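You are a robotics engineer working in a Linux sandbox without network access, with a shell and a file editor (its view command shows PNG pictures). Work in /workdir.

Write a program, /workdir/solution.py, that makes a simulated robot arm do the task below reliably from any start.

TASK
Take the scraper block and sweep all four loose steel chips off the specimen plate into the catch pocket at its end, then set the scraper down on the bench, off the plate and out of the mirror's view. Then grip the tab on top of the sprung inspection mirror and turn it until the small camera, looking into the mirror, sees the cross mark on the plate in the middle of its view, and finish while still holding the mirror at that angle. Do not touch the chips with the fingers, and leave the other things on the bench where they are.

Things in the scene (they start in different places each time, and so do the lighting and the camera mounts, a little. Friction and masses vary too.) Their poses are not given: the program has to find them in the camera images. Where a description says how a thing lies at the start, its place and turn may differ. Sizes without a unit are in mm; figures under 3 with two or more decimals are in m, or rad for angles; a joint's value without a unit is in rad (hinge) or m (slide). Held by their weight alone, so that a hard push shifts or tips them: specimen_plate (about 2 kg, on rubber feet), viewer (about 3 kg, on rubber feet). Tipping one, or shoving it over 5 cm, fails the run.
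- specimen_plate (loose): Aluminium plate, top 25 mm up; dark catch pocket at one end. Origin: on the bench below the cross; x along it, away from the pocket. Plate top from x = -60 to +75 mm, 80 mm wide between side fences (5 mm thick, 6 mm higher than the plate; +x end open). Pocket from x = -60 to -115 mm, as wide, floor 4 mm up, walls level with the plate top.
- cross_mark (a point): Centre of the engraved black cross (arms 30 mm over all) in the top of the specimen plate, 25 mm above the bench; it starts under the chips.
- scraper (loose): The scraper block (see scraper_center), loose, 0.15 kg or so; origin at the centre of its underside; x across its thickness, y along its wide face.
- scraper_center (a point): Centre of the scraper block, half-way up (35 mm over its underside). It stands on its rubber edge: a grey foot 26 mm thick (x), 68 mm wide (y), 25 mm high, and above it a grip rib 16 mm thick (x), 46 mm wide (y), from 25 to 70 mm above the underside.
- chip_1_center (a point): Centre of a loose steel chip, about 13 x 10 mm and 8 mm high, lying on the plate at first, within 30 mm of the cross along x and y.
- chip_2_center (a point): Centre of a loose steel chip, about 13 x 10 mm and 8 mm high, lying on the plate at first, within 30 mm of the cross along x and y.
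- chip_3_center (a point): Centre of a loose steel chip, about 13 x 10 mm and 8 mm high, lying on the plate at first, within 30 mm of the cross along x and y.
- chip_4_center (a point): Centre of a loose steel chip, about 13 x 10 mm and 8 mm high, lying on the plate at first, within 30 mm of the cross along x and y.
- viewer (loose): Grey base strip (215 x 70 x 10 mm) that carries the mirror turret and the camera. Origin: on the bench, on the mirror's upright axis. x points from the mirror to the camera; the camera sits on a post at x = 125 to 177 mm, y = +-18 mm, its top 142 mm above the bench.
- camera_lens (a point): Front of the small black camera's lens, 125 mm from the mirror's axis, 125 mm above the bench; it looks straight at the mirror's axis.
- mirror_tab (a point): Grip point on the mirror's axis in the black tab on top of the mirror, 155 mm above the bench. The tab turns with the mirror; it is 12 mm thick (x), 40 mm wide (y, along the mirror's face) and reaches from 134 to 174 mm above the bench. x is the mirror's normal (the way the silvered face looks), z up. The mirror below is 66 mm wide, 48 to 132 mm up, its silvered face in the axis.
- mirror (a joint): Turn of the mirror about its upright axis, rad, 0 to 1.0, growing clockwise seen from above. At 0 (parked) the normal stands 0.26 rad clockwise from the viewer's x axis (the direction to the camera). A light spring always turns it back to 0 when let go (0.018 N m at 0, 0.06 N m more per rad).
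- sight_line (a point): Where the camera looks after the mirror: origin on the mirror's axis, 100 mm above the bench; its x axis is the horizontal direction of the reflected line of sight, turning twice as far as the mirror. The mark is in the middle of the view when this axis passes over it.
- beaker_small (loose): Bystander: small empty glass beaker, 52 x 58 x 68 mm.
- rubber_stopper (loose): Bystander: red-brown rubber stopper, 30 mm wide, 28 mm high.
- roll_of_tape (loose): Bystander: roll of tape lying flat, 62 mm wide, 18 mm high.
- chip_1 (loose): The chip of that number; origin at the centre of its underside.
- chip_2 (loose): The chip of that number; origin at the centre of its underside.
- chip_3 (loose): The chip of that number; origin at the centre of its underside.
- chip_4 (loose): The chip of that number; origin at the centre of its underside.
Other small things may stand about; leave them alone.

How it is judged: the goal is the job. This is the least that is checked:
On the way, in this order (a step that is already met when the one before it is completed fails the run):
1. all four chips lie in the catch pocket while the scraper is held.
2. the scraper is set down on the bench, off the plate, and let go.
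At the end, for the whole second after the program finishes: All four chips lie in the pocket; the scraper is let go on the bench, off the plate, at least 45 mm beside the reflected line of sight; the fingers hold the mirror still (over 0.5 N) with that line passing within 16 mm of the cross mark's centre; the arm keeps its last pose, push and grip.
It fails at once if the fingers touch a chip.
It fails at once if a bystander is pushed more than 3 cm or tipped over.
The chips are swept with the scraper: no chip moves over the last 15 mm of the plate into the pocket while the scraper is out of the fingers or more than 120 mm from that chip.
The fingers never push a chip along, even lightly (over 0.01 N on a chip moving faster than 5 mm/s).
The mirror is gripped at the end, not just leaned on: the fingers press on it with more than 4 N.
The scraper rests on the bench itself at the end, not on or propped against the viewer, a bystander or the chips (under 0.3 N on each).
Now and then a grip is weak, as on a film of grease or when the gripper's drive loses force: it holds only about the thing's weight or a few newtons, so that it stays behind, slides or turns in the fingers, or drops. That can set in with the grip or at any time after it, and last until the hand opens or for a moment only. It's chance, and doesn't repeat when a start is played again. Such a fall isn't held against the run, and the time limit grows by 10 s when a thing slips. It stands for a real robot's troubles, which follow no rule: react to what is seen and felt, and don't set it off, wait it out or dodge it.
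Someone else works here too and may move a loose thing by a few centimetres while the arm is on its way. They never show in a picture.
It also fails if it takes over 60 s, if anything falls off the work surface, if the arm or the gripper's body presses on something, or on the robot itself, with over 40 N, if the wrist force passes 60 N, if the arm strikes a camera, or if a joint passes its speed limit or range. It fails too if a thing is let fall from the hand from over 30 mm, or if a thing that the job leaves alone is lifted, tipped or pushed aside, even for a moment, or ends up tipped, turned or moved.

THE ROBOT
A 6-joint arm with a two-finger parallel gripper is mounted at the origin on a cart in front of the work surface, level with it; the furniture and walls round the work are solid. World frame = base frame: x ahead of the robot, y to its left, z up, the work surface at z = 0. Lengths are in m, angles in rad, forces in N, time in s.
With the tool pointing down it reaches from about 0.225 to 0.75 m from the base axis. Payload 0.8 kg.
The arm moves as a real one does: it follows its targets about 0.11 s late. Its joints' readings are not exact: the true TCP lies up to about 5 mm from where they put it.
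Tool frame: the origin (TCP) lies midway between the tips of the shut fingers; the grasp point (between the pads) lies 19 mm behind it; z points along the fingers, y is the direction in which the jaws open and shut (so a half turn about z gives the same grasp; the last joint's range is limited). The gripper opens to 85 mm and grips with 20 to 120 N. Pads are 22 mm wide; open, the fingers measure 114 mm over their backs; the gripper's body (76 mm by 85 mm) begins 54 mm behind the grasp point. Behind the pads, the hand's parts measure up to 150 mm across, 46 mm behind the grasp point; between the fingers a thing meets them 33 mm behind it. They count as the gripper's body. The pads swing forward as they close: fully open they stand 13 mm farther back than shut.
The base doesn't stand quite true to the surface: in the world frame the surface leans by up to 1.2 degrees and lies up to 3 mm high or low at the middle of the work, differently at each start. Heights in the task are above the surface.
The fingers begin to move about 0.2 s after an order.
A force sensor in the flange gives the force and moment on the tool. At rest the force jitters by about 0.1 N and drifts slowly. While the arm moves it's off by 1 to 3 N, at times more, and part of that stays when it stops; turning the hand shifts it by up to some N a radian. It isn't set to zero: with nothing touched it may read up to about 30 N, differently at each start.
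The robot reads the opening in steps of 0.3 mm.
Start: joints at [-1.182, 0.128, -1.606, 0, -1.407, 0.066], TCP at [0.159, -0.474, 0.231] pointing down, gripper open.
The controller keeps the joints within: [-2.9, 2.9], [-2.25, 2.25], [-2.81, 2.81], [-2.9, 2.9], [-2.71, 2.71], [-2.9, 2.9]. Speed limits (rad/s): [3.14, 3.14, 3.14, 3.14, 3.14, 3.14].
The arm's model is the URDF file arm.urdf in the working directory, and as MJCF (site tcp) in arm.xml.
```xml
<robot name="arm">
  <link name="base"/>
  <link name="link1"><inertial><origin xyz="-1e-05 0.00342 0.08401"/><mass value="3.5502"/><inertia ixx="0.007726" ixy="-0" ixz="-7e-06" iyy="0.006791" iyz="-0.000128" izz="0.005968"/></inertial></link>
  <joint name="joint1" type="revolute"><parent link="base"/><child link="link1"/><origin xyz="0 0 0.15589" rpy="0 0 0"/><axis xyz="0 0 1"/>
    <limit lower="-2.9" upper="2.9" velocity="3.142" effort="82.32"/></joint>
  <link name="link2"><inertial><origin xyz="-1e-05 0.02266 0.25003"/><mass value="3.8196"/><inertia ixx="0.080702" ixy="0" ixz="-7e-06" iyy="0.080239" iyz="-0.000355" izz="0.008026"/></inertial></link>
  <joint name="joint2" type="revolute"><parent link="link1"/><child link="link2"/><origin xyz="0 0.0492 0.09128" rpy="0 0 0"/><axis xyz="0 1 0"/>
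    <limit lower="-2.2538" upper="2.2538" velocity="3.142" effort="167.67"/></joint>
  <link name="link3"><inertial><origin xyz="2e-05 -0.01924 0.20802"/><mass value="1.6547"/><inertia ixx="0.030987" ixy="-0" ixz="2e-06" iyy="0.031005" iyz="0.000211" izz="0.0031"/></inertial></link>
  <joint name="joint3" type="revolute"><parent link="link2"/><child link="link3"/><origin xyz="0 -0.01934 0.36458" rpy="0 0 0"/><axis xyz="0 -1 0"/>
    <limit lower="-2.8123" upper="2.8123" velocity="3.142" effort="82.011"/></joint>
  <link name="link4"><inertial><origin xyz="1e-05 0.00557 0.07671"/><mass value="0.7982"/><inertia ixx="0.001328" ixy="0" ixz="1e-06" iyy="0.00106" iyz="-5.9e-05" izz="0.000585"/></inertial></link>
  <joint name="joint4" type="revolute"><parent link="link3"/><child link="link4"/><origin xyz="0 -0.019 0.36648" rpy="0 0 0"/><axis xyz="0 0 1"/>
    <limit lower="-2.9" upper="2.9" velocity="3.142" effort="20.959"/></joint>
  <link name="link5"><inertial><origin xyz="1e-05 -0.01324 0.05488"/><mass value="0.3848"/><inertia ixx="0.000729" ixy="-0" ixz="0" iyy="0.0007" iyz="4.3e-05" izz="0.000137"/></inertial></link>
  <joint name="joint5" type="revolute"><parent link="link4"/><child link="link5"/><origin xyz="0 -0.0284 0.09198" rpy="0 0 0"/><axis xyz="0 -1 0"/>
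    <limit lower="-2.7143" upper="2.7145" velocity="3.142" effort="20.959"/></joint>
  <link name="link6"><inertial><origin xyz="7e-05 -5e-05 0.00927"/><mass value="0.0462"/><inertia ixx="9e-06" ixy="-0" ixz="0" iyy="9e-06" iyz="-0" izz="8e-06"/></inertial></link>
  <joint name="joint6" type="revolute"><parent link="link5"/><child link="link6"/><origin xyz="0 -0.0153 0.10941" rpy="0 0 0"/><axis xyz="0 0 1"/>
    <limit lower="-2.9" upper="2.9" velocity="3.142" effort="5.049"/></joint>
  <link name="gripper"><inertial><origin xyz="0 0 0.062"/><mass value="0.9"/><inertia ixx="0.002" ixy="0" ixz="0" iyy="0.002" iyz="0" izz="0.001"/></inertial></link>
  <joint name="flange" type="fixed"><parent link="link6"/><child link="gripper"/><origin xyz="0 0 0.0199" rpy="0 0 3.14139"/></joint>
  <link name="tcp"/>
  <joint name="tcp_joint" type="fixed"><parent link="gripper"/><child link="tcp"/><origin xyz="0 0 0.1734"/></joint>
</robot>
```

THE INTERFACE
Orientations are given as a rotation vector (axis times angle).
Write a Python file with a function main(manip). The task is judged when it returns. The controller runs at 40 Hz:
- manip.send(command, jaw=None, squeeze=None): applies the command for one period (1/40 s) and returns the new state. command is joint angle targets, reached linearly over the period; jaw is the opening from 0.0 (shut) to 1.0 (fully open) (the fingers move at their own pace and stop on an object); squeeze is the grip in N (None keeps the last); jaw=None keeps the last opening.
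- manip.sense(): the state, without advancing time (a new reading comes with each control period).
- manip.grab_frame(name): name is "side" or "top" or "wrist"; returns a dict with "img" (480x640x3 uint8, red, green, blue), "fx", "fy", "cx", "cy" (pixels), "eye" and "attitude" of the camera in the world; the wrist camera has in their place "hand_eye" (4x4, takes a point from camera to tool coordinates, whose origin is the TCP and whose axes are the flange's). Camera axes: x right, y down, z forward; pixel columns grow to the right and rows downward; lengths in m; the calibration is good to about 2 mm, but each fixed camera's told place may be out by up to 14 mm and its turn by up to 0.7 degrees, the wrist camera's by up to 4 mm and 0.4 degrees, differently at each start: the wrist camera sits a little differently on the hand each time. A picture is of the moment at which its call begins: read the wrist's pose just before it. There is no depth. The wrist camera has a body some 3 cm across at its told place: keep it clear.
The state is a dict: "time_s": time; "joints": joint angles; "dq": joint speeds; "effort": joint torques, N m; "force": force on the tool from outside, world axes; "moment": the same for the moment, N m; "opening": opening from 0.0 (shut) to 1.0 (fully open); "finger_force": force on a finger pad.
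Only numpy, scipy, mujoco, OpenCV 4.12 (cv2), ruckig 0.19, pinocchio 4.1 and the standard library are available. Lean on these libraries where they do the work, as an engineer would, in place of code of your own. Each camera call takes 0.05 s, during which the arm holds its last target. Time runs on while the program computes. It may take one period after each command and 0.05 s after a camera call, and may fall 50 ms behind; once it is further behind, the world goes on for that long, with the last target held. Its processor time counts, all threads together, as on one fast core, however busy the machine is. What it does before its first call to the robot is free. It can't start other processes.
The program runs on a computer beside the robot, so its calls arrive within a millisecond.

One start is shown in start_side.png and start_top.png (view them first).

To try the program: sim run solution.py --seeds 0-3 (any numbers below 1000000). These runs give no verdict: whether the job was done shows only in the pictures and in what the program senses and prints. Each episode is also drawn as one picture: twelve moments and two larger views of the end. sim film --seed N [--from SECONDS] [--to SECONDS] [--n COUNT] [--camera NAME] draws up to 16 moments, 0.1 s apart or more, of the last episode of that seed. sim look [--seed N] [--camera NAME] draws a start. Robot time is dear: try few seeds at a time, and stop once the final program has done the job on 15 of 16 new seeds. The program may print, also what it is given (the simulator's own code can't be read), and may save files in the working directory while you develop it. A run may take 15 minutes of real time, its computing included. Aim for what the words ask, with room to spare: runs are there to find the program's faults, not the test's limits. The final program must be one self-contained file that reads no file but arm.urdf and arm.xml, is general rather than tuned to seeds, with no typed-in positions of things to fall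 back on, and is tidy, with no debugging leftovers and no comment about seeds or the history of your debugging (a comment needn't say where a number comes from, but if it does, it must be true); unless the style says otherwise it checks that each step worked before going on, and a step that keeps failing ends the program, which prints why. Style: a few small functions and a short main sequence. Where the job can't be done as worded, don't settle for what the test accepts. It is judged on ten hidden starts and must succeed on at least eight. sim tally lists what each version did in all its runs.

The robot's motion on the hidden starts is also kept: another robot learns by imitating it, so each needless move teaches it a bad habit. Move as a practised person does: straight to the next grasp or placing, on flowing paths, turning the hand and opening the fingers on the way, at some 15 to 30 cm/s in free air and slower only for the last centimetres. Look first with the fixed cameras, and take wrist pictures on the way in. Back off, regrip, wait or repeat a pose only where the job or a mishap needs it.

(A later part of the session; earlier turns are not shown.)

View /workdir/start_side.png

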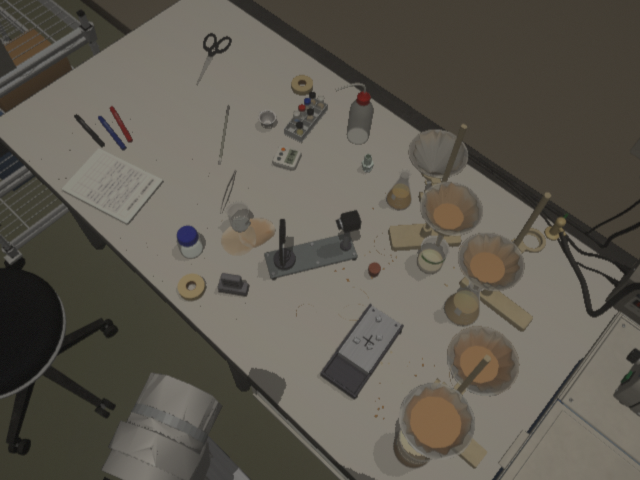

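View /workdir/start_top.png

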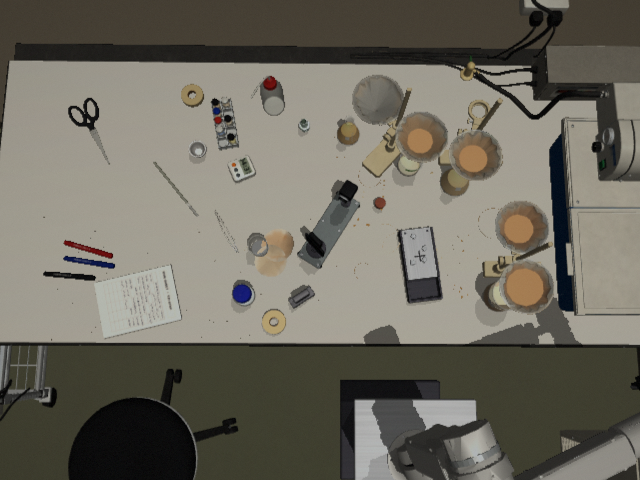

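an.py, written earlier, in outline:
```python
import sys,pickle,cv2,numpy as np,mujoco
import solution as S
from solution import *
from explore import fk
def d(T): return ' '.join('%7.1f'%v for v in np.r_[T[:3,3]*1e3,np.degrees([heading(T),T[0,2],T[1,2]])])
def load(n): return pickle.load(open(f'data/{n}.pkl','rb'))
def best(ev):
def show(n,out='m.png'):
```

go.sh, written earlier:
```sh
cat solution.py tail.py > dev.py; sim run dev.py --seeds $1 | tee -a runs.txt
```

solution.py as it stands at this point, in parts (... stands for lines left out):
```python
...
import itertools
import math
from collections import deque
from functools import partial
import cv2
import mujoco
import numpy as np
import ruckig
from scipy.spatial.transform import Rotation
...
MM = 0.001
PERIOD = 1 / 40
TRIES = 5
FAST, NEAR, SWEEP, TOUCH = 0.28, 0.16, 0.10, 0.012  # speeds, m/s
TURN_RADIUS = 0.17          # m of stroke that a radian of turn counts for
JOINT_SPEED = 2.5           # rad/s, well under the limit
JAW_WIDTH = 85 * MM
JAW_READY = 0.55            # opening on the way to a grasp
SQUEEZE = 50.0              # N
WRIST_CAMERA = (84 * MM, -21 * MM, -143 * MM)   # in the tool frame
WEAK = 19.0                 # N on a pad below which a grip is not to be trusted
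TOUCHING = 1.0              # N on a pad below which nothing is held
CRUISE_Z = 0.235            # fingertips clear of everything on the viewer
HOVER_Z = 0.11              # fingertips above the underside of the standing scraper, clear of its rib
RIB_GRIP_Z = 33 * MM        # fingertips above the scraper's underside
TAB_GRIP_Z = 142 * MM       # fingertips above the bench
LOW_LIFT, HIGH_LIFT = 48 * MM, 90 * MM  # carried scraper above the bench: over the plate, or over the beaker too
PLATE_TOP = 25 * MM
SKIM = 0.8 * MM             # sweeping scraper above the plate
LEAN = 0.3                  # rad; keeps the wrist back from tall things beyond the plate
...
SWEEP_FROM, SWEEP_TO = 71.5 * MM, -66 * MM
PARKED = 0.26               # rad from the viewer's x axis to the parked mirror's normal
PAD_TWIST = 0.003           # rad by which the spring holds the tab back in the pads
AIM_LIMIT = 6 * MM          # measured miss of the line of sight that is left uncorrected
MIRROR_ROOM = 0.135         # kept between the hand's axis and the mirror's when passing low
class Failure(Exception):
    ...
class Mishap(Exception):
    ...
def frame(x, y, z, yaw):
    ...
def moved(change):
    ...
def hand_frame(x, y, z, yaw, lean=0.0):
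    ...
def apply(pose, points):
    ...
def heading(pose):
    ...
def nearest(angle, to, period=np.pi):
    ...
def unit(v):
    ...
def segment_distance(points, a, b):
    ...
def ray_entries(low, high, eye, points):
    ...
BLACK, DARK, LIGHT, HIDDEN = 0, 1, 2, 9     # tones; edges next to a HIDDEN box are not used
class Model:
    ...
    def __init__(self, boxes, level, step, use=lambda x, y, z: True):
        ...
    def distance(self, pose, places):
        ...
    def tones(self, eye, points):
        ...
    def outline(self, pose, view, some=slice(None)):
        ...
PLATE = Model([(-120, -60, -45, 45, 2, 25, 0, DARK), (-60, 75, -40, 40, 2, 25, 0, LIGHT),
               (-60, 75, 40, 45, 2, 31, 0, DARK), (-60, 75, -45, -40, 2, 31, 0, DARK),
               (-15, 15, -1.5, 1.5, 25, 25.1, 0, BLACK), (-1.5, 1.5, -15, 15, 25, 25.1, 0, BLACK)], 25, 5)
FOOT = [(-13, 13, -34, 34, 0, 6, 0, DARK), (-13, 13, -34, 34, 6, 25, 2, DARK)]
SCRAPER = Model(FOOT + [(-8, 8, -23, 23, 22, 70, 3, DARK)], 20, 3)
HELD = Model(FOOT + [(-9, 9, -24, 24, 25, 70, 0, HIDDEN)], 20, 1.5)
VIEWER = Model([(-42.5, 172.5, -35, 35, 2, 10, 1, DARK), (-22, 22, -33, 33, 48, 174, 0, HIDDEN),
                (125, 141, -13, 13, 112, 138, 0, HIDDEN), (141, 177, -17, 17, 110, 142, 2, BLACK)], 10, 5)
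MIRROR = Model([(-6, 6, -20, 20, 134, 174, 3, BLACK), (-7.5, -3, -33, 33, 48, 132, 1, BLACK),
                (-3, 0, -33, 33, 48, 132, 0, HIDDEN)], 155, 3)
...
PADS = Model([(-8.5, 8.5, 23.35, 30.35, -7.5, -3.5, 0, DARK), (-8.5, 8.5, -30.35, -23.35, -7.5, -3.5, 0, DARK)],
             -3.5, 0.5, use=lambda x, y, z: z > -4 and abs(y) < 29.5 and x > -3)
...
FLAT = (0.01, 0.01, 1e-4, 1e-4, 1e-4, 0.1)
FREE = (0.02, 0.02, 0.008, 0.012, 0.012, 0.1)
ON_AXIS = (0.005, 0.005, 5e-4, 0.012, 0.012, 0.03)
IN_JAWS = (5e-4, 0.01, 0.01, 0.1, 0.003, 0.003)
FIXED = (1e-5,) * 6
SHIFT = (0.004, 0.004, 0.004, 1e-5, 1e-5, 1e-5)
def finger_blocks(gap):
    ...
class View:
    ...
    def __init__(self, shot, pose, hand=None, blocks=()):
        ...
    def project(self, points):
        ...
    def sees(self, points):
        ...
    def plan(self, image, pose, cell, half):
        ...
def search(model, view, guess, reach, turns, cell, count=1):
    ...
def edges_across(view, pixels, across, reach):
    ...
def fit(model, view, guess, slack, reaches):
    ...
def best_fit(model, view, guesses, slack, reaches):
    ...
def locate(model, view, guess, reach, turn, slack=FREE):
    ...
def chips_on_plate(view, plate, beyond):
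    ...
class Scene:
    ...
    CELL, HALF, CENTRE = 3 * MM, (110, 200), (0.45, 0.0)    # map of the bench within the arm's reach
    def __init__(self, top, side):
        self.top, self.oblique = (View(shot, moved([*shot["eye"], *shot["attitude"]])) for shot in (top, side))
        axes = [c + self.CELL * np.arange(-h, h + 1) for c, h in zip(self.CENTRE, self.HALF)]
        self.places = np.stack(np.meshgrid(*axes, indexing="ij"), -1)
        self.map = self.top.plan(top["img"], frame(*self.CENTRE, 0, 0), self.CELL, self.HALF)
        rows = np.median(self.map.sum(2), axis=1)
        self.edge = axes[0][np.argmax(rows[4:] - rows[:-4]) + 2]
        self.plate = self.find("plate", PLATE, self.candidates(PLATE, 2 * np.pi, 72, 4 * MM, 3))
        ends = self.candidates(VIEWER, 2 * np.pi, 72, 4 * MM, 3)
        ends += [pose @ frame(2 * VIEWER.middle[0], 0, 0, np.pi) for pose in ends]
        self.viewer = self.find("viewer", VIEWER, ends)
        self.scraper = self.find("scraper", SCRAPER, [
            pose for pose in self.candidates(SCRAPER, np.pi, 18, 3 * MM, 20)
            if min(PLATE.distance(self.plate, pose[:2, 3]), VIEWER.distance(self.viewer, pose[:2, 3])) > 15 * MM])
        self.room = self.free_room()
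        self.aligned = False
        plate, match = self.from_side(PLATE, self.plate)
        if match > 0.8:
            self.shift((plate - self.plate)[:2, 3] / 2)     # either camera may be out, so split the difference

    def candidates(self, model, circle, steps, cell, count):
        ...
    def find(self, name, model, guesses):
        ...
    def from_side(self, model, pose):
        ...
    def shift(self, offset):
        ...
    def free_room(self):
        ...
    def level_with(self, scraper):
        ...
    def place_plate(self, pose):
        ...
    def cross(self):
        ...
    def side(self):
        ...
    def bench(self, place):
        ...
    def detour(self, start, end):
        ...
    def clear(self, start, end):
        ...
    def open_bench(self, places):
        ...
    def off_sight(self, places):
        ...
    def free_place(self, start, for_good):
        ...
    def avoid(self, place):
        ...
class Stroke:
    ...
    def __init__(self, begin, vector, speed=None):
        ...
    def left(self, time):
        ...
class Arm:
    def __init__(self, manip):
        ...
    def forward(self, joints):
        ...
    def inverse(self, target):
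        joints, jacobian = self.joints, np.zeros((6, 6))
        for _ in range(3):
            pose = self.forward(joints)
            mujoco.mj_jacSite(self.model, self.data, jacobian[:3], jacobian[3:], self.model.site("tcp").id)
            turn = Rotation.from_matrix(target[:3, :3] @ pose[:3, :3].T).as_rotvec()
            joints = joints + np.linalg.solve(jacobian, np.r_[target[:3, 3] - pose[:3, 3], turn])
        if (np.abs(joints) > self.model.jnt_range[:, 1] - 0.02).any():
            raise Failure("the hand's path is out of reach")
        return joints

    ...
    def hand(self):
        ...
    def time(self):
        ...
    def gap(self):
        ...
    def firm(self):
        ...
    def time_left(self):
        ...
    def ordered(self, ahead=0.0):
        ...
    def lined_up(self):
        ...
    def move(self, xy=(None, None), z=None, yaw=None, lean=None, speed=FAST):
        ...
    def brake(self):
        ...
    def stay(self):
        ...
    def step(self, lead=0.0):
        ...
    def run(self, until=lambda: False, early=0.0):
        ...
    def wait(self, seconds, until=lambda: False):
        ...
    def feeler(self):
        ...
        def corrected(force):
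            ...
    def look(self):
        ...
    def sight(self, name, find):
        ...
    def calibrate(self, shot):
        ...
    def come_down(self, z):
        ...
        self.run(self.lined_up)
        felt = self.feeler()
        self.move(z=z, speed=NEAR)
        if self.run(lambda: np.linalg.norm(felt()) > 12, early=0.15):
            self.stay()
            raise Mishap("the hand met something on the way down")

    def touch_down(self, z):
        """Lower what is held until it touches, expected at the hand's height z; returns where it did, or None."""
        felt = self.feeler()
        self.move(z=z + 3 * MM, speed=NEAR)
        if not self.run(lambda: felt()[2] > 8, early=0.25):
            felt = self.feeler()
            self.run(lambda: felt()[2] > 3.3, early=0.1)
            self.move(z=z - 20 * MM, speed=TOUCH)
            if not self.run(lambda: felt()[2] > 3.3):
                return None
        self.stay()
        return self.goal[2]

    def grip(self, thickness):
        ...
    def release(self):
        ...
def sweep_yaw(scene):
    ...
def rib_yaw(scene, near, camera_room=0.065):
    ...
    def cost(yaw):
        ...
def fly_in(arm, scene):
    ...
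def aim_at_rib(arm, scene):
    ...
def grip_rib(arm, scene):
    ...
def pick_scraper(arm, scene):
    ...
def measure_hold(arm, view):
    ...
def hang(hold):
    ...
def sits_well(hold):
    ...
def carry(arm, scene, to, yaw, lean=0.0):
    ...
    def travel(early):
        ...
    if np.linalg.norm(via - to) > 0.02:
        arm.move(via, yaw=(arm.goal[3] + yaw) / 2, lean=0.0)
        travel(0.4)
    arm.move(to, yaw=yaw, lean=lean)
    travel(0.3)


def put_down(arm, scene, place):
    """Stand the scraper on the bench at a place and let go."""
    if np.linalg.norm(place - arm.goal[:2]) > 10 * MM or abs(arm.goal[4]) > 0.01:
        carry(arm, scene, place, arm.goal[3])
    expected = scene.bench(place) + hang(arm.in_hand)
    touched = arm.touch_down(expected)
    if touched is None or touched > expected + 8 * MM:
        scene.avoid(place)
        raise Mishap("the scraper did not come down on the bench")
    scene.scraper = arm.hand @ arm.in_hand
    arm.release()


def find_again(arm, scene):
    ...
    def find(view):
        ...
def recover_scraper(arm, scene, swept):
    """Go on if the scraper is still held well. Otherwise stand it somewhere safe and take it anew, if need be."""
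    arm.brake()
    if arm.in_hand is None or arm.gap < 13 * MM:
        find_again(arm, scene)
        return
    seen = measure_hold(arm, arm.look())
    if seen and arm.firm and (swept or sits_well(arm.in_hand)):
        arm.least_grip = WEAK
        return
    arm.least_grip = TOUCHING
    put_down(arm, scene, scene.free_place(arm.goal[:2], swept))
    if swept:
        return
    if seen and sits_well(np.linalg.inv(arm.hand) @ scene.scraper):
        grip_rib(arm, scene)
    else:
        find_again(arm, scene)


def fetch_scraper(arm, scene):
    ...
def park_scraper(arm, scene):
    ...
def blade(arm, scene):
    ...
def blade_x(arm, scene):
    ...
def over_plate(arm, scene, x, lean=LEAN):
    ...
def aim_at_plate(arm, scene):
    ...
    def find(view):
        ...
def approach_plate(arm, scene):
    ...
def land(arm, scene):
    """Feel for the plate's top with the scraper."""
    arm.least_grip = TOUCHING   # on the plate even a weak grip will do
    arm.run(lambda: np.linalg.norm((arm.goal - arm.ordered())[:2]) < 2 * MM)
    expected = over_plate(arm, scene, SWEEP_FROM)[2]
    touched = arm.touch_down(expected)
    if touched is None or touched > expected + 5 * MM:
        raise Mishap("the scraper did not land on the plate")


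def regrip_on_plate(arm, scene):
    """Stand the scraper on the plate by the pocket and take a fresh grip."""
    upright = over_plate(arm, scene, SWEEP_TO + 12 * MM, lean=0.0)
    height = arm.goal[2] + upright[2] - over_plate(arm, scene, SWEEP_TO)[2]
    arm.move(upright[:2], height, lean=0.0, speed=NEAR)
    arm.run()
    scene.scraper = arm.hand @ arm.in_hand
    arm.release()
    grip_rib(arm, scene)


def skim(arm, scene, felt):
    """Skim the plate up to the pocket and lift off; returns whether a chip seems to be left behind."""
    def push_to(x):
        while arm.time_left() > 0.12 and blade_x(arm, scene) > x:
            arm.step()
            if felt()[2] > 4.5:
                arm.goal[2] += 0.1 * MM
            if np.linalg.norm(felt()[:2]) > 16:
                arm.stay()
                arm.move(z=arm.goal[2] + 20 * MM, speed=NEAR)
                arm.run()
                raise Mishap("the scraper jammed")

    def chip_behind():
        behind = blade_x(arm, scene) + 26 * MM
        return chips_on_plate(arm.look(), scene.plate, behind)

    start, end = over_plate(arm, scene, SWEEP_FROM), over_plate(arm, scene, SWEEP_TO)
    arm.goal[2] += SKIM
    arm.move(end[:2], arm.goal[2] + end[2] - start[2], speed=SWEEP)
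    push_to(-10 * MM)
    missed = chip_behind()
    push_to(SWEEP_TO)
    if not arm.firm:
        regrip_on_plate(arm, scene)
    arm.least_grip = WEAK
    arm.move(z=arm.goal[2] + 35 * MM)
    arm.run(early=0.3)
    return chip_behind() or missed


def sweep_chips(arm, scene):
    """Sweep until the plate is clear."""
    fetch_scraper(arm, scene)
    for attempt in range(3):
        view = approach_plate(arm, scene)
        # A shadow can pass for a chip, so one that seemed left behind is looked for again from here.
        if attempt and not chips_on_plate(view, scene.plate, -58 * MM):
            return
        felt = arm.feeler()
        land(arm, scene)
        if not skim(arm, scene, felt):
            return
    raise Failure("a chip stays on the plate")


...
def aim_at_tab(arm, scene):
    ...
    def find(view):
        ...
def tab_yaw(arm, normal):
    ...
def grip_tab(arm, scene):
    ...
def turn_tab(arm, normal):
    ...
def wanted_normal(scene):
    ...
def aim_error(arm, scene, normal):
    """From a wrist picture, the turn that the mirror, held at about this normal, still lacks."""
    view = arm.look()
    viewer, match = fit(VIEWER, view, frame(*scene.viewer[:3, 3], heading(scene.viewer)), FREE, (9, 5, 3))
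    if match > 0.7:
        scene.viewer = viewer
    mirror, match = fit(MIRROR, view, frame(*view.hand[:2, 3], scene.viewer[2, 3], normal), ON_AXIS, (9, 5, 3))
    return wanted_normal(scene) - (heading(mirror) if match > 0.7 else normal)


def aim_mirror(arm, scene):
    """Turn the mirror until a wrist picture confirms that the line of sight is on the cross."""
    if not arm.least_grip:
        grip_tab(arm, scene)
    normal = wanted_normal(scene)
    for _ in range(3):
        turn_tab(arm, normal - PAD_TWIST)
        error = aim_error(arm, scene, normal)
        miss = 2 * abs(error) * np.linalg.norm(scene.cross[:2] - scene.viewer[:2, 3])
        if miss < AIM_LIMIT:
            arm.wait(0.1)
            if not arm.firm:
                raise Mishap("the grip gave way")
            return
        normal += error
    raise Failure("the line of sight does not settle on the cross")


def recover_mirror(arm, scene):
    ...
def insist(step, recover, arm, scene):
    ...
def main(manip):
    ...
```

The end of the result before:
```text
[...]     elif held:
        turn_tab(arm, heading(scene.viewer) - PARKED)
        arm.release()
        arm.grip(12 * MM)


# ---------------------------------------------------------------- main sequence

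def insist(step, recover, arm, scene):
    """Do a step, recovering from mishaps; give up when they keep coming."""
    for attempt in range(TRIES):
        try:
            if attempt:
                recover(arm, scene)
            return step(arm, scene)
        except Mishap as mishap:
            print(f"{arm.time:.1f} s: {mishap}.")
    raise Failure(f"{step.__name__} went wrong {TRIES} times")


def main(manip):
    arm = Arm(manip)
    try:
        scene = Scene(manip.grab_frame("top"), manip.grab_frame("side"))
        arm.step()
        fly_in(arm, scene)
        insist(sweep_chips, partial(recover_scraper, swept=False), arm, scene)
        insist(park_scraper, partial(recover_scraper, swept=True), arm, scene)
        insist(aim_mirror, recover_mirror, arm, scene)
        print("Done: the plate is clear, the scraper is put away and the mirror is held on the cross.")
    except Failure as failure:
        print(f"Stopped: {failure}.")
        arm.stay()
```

```bash
cd /workdir && python3 - <<'E'
s=open('solution.py').read()
def rep(a,b,n=1):
    global s
    assert s.count(a)==n,(a,s.count(a))
    s=s.replace(a,b)
rep("        self.aligned = False\n","        self.aligned = False    # whether the wrist camera has seen the plate\n        self.skimmed = False    # whether the scraper has been along the whole plate\n")
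rep("    push_to(SWEEP_TO)\n","    push_to(SWEEP_TO)\n    scene.skimmed = True\n")
rep("    for attempt in range(3):\n        view = approach_plate","    for _ in range(3):\n        view = approach_plate")
rep("if attempt and not chips_on_plate","if scene.skimmed and not chips_on_plate")
rep('''    """From a wrist picture, the turn that the mirror, held at about this normal, still lacks."""''',
    '''    """The turn that the mirror still lacks: from a wrist picture or, if that is unclear, from the normal ordered."""''')
rep("Turn the mirror until a wrist picture confirms that the line of sight is on the cross.","Grip the tab and turn the mirror until the line of sight is on the cross.")
open('solution.py','w').write(s)
E
awk 'length>120{print FILENAME": "FNR}' solution.py; sh go.sh 145 '("carry",1.0),("skim",1.65)'; python3 sheet.py 1
```

View /workdir/m.png

```text
seed 145: ran (27.22 s, 0.28 s of it while the program computed)
  peaks (forces smoothed over 0.04 s; joint_speed as a share of its limit): {'wrist_N': 12.83, 'joint_speed': 0.43}
  printed:
    FAKE weak at 6.6
    6.7 s: the grip gave way.
    FAKE weak at 14.15
    14.2 s: the grip gave way.
    Done: the plate is clear, the scraper is put away and the mirror is held on the cross.
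    REC r217246661 t=25.8
seed 145 drawn, picture: /workdir/pics/film_42_145.png
1 run
```

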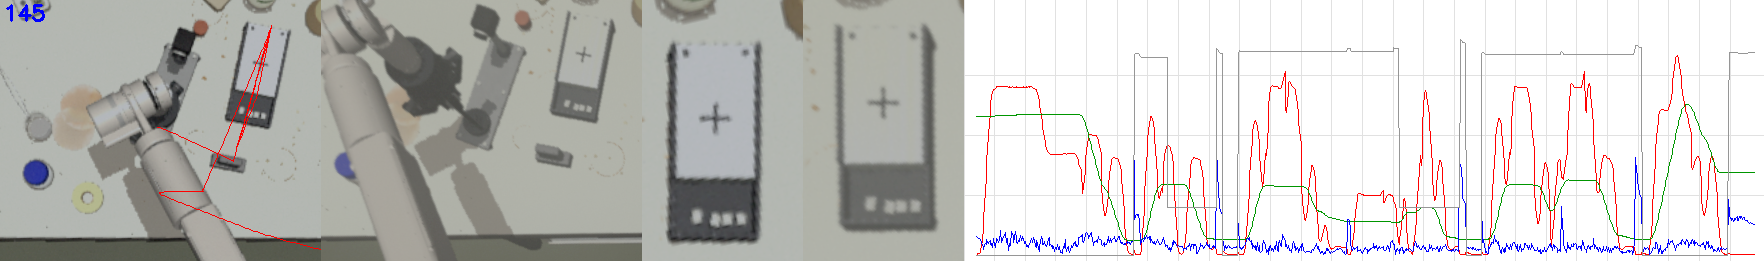

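```bash
cd /workdir && python3 - <<'E'
s=open('solution.py').read()
a='''    arm.least_grip = WEAK
    arm.move(z=arm.goal[2] + 35 * MM)
    arm.run(early=0.3)
    return chip_behind() or missed
'''
assert a in s
s=s.replace(a,'''    arm.move(z=arm.goal[2] + 35 * MM)
    arm.run(early=0.3)
    missed |= chip_behind()
    arm.least_grip = WEAK
    return missed
''')
open('solution.py','w').write(s)
E
grep -n -i "seed\|DEV\|debug" solution.py; sim run solution.py --seeds 200-203 | tee -a final.txt
```

```text
seed 200: ran (17.99 s, 0.32 s of it while the program computed)
  peaks (forces smoothed over 0.04 s; joint_speed as a share of its limit): {'wrist_N': 10.76, 'joint_speed': 0.42}
  printed:
    Done: the plate is clear, the scraper is put away and the mirror is held on the cross.
seed 201: ran (17.85 s, 0.4 s of it while the program computed)
  peaks (forces smoothed over 0.04 s; joint_speed as a share of its limit): {'wrist_N': 12.6, 'joint_speed': 0.37}
  printed:
    Done: the plate is clear, the scraper is put away and the mirror is held on the cross.
seed 202: ran (24.4 s, 0.33 s of it while the program computed)
  peaks (forces smoothed over 0.04 s; joint_speed as a share of its limit): {'wrist_N': 10.84, 'joint_speed': 0.39}
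  printed:
    5.5 s: the grip gave way.
    8.0 s: the scraper did not come down on the bench.
    8.7 s: the grip gave way.
    Done: the plate is clear, the scraper is put away and the mirror is held on the cross.
seed 203: ran (18.44 s, 0.34 s of it while the program computed)
  peaks (forces smoothed over 0.04 s; joint_speed as a share of its limit): {'wrist_N': 8.6, 'joint_speed': 0.44}; upsets: ['scraper was moved 23 mm at 4.0 s']
  printed:
    Done: the plate is clear, the scraper is put away and the mirror is held on the cross.
seed 200 drawn, picture: /workdir/pics/film_46_200.png
seed 201 drawn, picture: /workdir/pics/film_46_201.png
seed 202 drawn, picture: /workdir/pics/film_46_202.png
seed 203 drawn, picture: /workdir/pics/film_46_203.png
4 run
```

View /workdir/pics/film_46_202.png

```bash
cd /workdir && sim film --seed 202 --from 5.0 --to 11 --n 16 --camera wrist; python3 -c "
import cv2;print(cv2.imread('pics/film_46_202.png').shape)"
```

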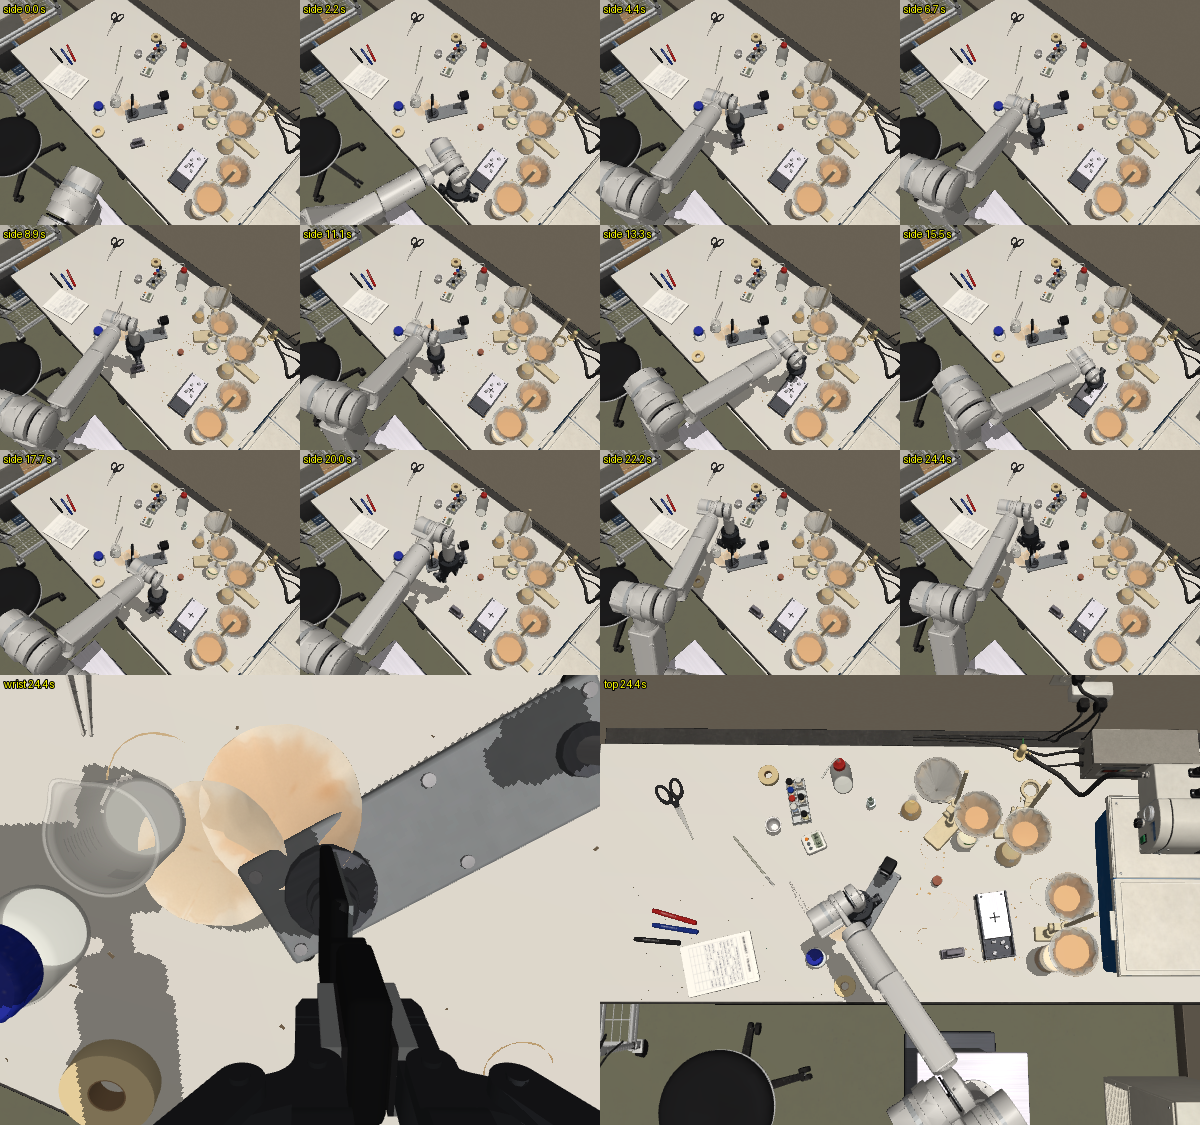

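```text
picture: /workdir/pics/part_3_202.png
(1125, 1200, 3)
```

View /workdir/pics/part_3_202.png

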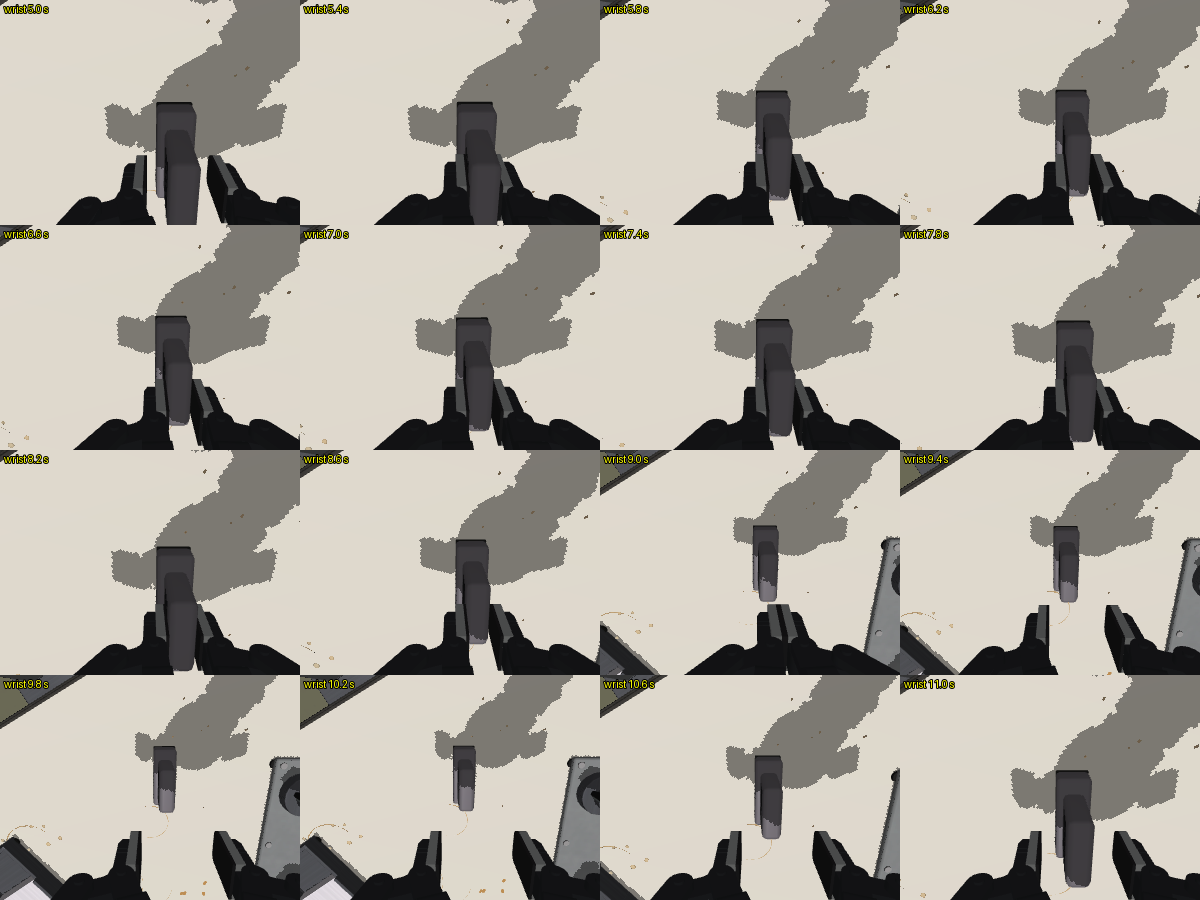

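```bash
cd /workdir && python3 - <<'E'
s=open('solution.py').read()
def rep(a,b,n=1):
    global s
    assert s.count(a)==n,(a,s.count(a))
    s=s.replace(a,b)
rep('''def put_down(arm, scene, place):''','''def let_go(arm, scene):
    """Note where the scraper stands (not below the bench, should it have slid up in the fingers) and open."""
    scene.scraper = arm.hand @ arm.in_hand
    scene.scraper[2, 3] = max(scene.scraper[2, 3], scene.bench(scene.scraper[:2, 3]))
    arm.release()


def put_down(arm, scene, place):''')
rep('''    touched = arm.touch_down(expected)
    if touched is None or touched > expected + 8 * MM:
        scene.avoid(place)
        raise Mishap("the scraper did not come down on the bench")
    scene.scraper = arm.hand @ arm.in_hand
    arm.release()
''','''    # A weak grip slides along the rib instead of passing on the touch, so only a touch too high is a fault.
    touched = arm.touch_down(expected, 20 * MM if arm.firm else 7 * MM)
    if touched is not None and touched > expected + 8 * MM:
        scene.avoid(place)
        raise Mishap("the scraper came down on something")
    let_go(arm, scene)
''')
rep('''    def touch_down(self, z):
        """Lower what is held until it touches, expected at the hand's height z; returns where it did, or None."""''',
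'''    def touch_down(self, z, beyond):
        """Lower the load until it touches, at about the hand's height z or a little beyond; returns where, or None."""''')
rep("z - 20 * MM, speed=TOUCH","z - beyond, speed=TOUCH")
rep('''    touched = arm.touch_down(expected)
    if touched is None or''','''    touched = arm.touch_down(expected, 16 * MM)
    if touched is None or''')
rep('''    put_down(arm, scene, scene.free_place(arm.goal[:2], swept))
    if swept:
        return
    if seen and sits_well(np.linalg.inv(arm.hand) @ scene.scraper):
        grip_rib(arm, scene)
''','''    if seen and arm.hand[2, 3] - hang(arm.in_hand) < scene.bench(arm.goal[:2]) + 6 * MM:    # it has stayed behind
        let_go(arm, scene)
    else:
        put_down(arm, scene, scene.free_place(arm.goal[:2], swept))
    if swept:
        return
    if seen and np.linalg.norm(scene.scraper[:2, 2]) < 0.05:
        arm.move(scene.scraper[:2, 3], speed=NEAR)
        arm.come_down(scene.scraper[2, 3] + RIB_GRIP_Z)
        grip_rib(arm, scene)
''')
rep('''    scene.scraper = arm.hand @ arm.in_hand
    arm.release()
    grip_rib(arm, scene)
''','''    let_go(arm, scene)
    grip_rib(arm, scene)
''')
open('solution.py','w').write(s)
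E
awk 'length>120{print FILENAME": "FNR}' solution.py; sh go.sh 202 '("carry",0.05),("aim_at_plate",-1)'; python3 sheet.py 1
```

View /workdir/m.png

```text
seed 202: ran (23.95 s, 0.3 s of it while the program computed)
  peaks (forces smoothed over 0.04 s; joint_speed as a share of its limit): {'wrist_N': 11.27, 'joint_speed': 0.39}
  printed:
    FAKE weak at 5.25
    5.3 s: the grip gave way.
    FAKE weak at 7.125
    8.2 s: the grip gave way.
    Done: the plate is clear, the scraper is put away and the mirror is held on the cross.
    REC r217406358 t=22.5
seed 202 drawn, picture: /workdir/pics/film_47_202.png
1 run
```

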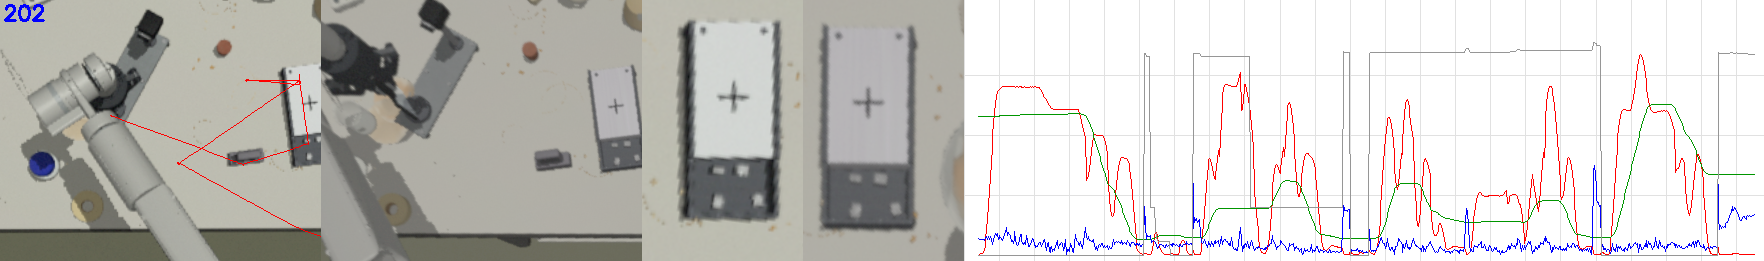

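```bash
cd /workdir && md5sum solution.py > final.md5; : > final.txt; cat > ends.py <<'E'
import sys,re,cv2,numpy as np
fs=re.findall(r'seed (\d+) drawn, picture: (\S+)',open('final.txt').read())[-int(sys.argv[1]):];L=[]
for s,f in fs:
    im=cv2.imread(f);a=cv2.resize(im[815:1015,790:1050],None,fx=2.5,fy=2.5,interpolation=cv2.INTER_CUBIC);b=cv2.resize(im[675:,150:500],(350,500))
    cv2.putText(a,s,(5,30),0,1,(0,0,255),2);L.append(np.hstack([a,b]))
if len(L)%2:L.append(L[0]*0)
cv2.imwrite('m.png',np.vstack([np.hstack(L[i:i+2]) for i in range(0,len(L),2)]))
E
sim run solution.py --seeds 210-215 | tee -a final.txt | grep -v drawn; python3 ends.py 6
```

View /workdir/m.png

```text
seed 210: ran (12.01 s, 0.37 s of it while the program computed)
  peaks (forces smoothed over 0.04 s; joint_speed as a share of its limit): {'wrist_N': 35.92, 'joint_speed': 0.38}; upsets: ['scraper was moved 23 mm at 4.1 s']
  printed:
    5.2 s: the hand met something on the way down.
    6.9 s: the hand met something on the way down.
    8.6 s: the hand met something on the way down.
    10.3 s: the hand met something on the way down.
    11.9 s: the hand met something on the way down.
    Stopped: sweep_chips went wrong 5 times.
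seed 211: ran (18.1 s, 0.3 s of it while the program computed)
  peaks (forces smoothed over 0.04 s; joint_speed as a share of its limit): {'wrist_N': 8.85, 'joint_speed': 0.49}; upsets: ['scraper was moved 22 mm at 3.5 s']
  printed:
    Done: the plate is clear, the scraper is put away and the mirror is held on the cross.
seed 212: ran (18.27 s, 0.34 s of it while the program computed)
  peaks (forces smoothed over 0.04 s; joint_speed as a share of its limit): {'wrist_N': 10.29, 'joint_speed': 0.46}
  printed:
    Done: the plate is clear, the scraper is put away and the mirror is held on the cross.
seed 213: ran (18.51 s, 0.41 s of it while the program computed)
  peaks (forces smoothed over 0.04 s; joint_speed as a share of its limit): {'wrist_N': 9.16, 'joint_speed': 0.47}
  printed:
    Done: the plate is clear, the scraper is put away and the mirror is held on the cross.
seed 214: ran (18.12 s, 0.32 s of it while the program computed)
  peaks (forces smoothed over 0.04 s; joint_speed as a share of its limit): {'wrist_N': 11.52, 'joint_speed': 0.47}; upsets: ['scraper was moved 24 mm at 3.7 s']
  printed:
    Done: the plate is clear, the scraper is put away and the mirror is held on the cross.
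seed 215: ran (19.2 s, 0.42 s of it while the program computed)
  peaks (forces smoothed over 0.04 s; joint_speed as a share of its limit): {'wrist_N': 7.81, 'joint_speed': 0.64}; upsets: ['scraper was moved 25 mm at 3.5 s']
  printed:
    Done: the plate is clear, the scraper is put away and the mirror is held on the cross.
6 run
```

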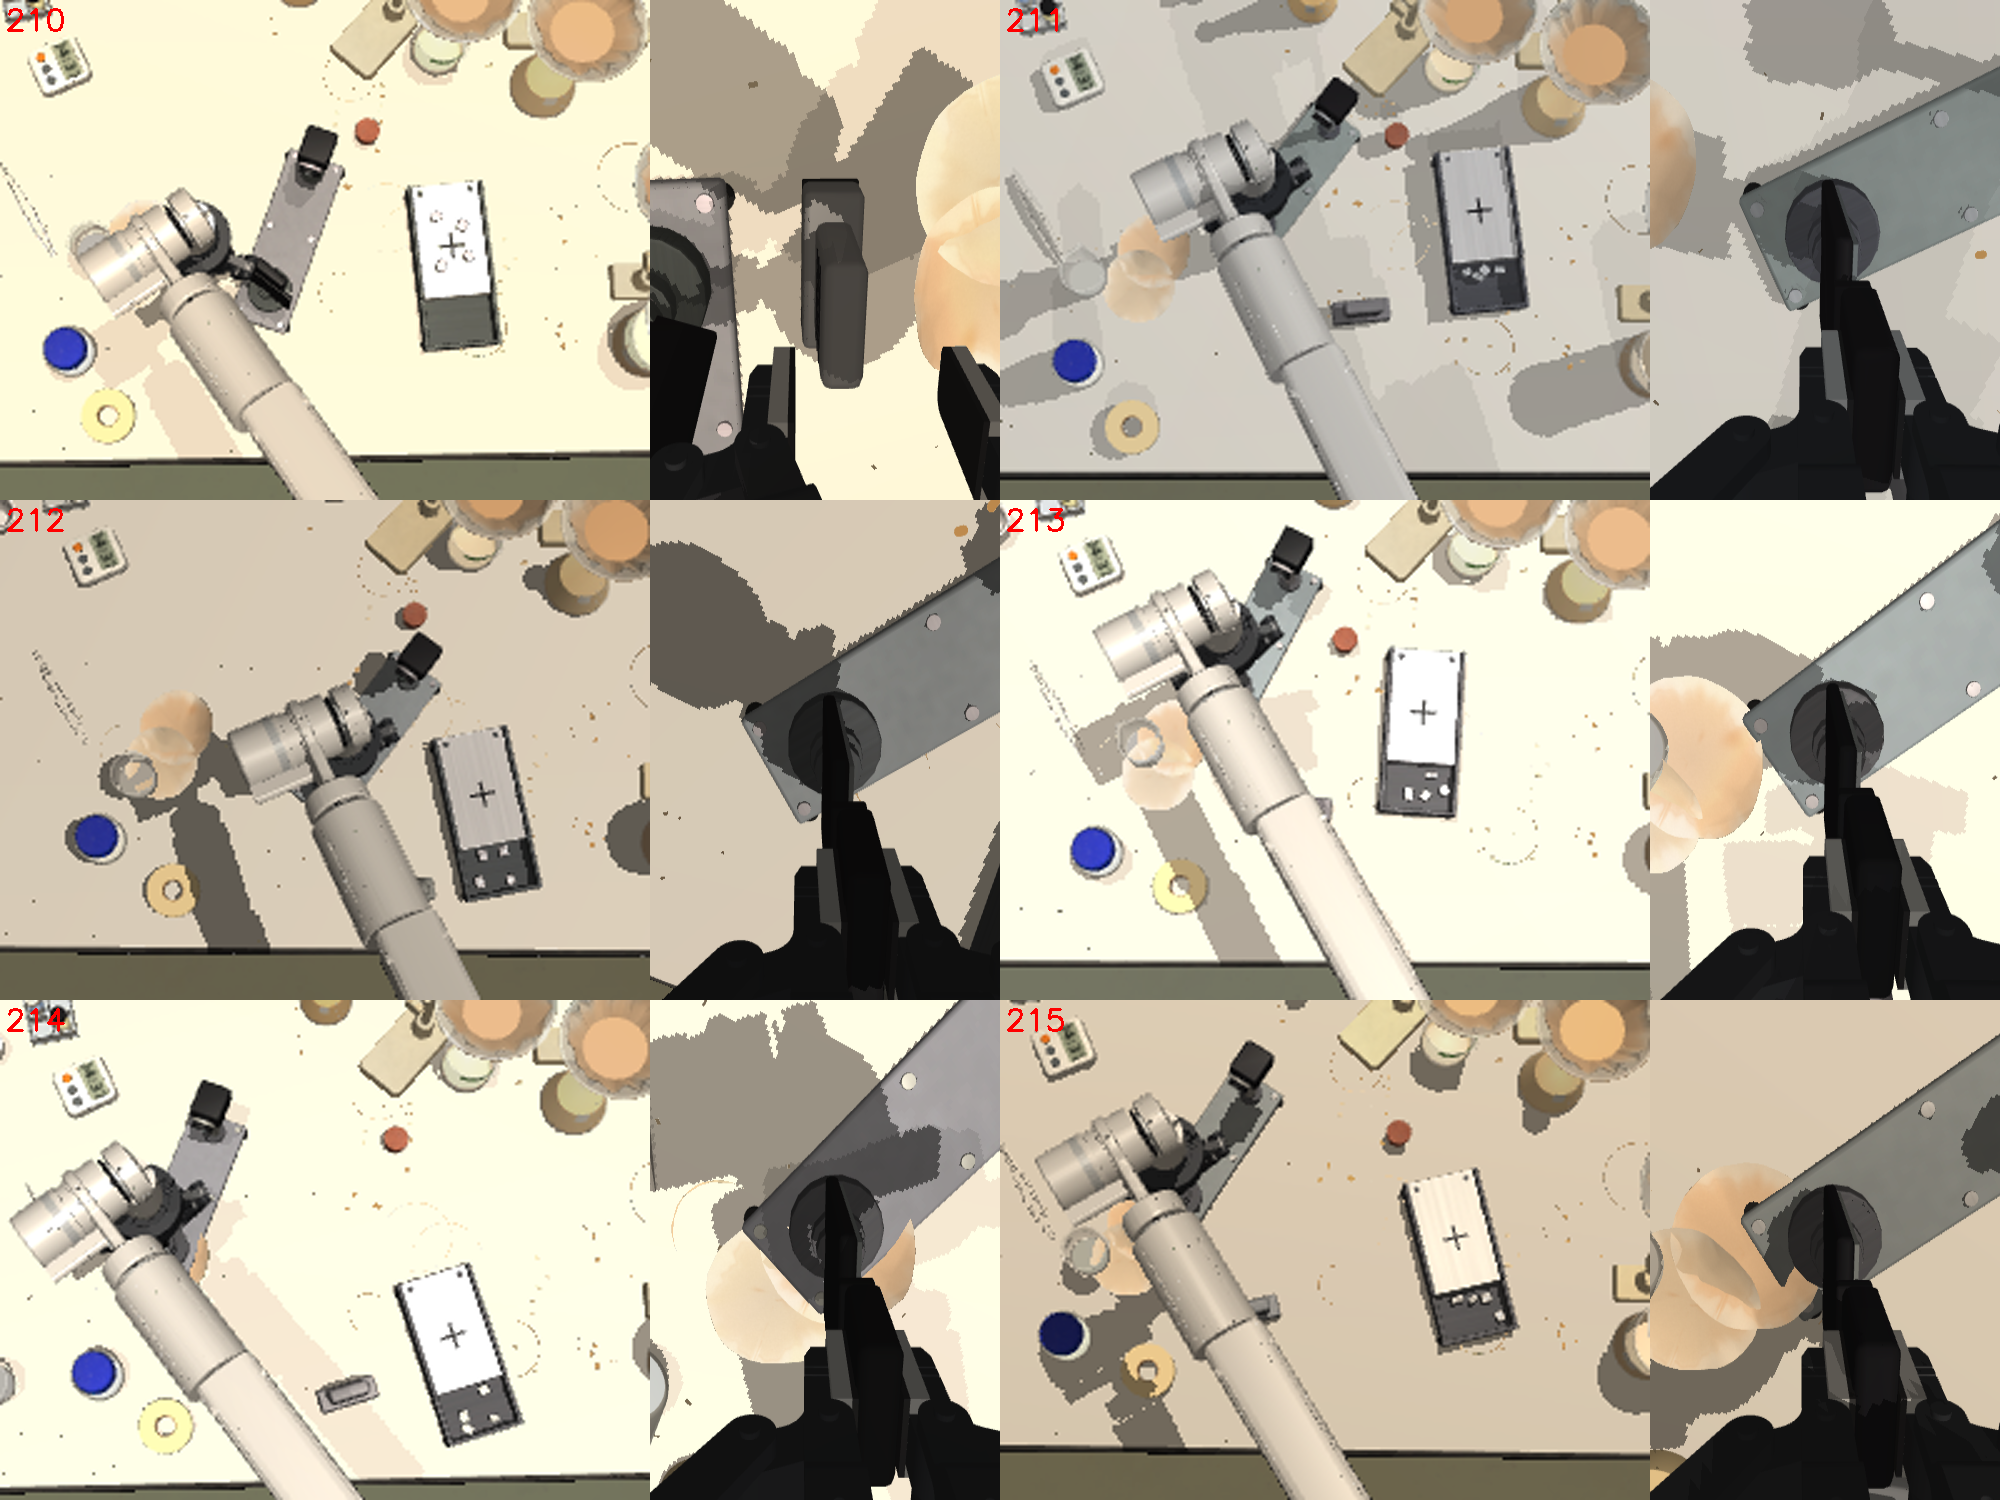

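```bash
cd /workdir && p=$(sim look --seed 210 --camera top | awk '{print $2}'); cp $p looks/x_210.png; cat > crowd.py <<'E'
from an import *
import glob,os
cal=dict(pickle.load(open('data/ex0.pkl','rb'))[1][0])
if not os.path.exists('data/lay2.pkl'):
    Scene.from_side=lambda s,m,p:(p,0.)
    L={}
    for f in [f'looks/top_{s}.png' for s in range(2,60)]+sorted(glob.glob('looks/n_*'))+['looks/x_210.png']:
        sh=dict(cal,img=cv2.imread(f)[...,::-1].copy());sc=Scene(sh,sh);L[f[6:-4]]=(sc.viewer,sc.scraper,sc.plate)
    pickle.dump(L,open('data/lay2.pkl','wb'))
L=pickle.load(open('data/lay2.pkl','rb'))
def rooms(V,Sx,yaw,shift=0):
    M=V@frame(0,0,0,-.26)
    mir=apply(M,[[x,y,0] for x in(-.0075,0) for y in np.linspace(-.033,.033,12)]);post=apply(V,[[x,y,0] for x in np.linspace(.125,.177,6) for y in(-.018,.018)])
    tab=apply(M,[[x,y,0] for x in(-.006,.006) for y in np.linspace(-.02,.02,6)])
    H=np.linalg.inv(hand_frame(*Sx[:2,3],0,yaw)@frame(shift,0,0,0))
    dist=lambda P,c,h:(lambda e:(np.linalg.norm(np.maximum(e,0),axis=1)+np.minimum(e.max(1),0)).min())(np.abs(apply(H,P)[:,:2]-c)-h)
    P=np.vstack([mir,post])
    return np.array([dist(P,0,[.02,.071]),dist(P,0,[.038,.043]),dist(tab,[.084,-.021],[.018,.018])])*1e3
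rng=np.random.default_rng(0);res=[]
for k,(V,Sx,P) in L.items():
    def ev(Sx):
        h=heading(Sx);return max(rooms(V,Sx,h+a).min() for a in(np.pi/2,-np.pi/2)),max(rooms(V,Sx,h+a).min() for a in(0,np.pi))
    a,b=ev(Sx)
    if a<25 or k=='x_210': print(k,'%.0f %.0f'%(a,b),'rel',d(np.linalg.inv(V)@Sx))
    for _ in range(40):
        an=rng.uniform(0,6.3);r=rng.uniform(.015,.032);res.append((a,*ev(frame(r*np.cos(an),r*np.sin(an),0,0)@Sx)))
res=np.array(res)
for m in(0,4,8,15): print(m,'unmoved',(res[:,0]<m).mean(),'moved',(res[:,1]<m).mean(),'and end-on too',((res[:,1]<m)&(res[:,2]<0)).mean())
E
python3 crowd.py; sim film --seed 210 --from 3.8 --to 5.3 --n 8 --camera wrist
```

```text
top_8 23 53 rel   -26.7  -126.2    -0.0    97.3    -0.0     0.0
top_12 18 49 rel  -105.6   -13.0     0.0  -173.3     0.0     0.0
top_18 18 45 rel   -86.3   -85.5     0.0    60.4     0.0     0.0
top_19 17 43 rel  -102.6   -42.4    -0.0  -149.2    -0.0     0.0
top_34 14 43 rel   -84.0    52.5    -0.0   146.2    -0.0     0.0
top_37 -2 31 rel    16.1   -96.0    -0.0   111.9     0.0     0.0
top_54 19 30 rel   -91.1   -57.4     0.0    51.7     0.0     0.0
top_55 2 35 rel   -59.4   -92.1    -0.0    69.9     0.0    -0.0
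n_124 22 55 rel   -79.6   -97.8     0.0    40.8     0.0    -0.0
n_129 25 51 rel   -63.5  -114.2    -0.0    82.4    -0.0     0.0
n_137 20 41 rel  -105.2   -22.8    -0.0  -156.1    -0.0     0.0
n_142 20 22 rel   -49.1   -97.5    -0.0    98.3    -0.0     0.0
n_146 13 46 rel   -51.0  -106.4     0.0    64.7     0.0     0.0
n_151 8 25 rel    27.7   -91.6     0.0    94.8     0.0     0.0
n_152 0 33 rel   -75.8   -70.3    -0.0    44.3    -0.0     0.0
x_210 -6 27 rel     6.6    98.3    -0.0    88.6    -0.0     0.0
0 unmoved 0.01680672268907563 moved 0.029831932773109245 and end-on too 0.0004201680672268908
4 unmoved 0.03361344537815126 moved 0.04012605042016807 and end-on too 0.0008403361344537816
8 unmoved 0.04201680672268908 moved 0.051470588235294115 and end-on too 0.0008403361344537816
15 unmoved 0.058823529411764705 moved 0.08214285714285714 and end-on too 0.0016806722689075631
picture: /workdir/pics/part_4_210.png
```

View /workdir/pics/part_4_210.png

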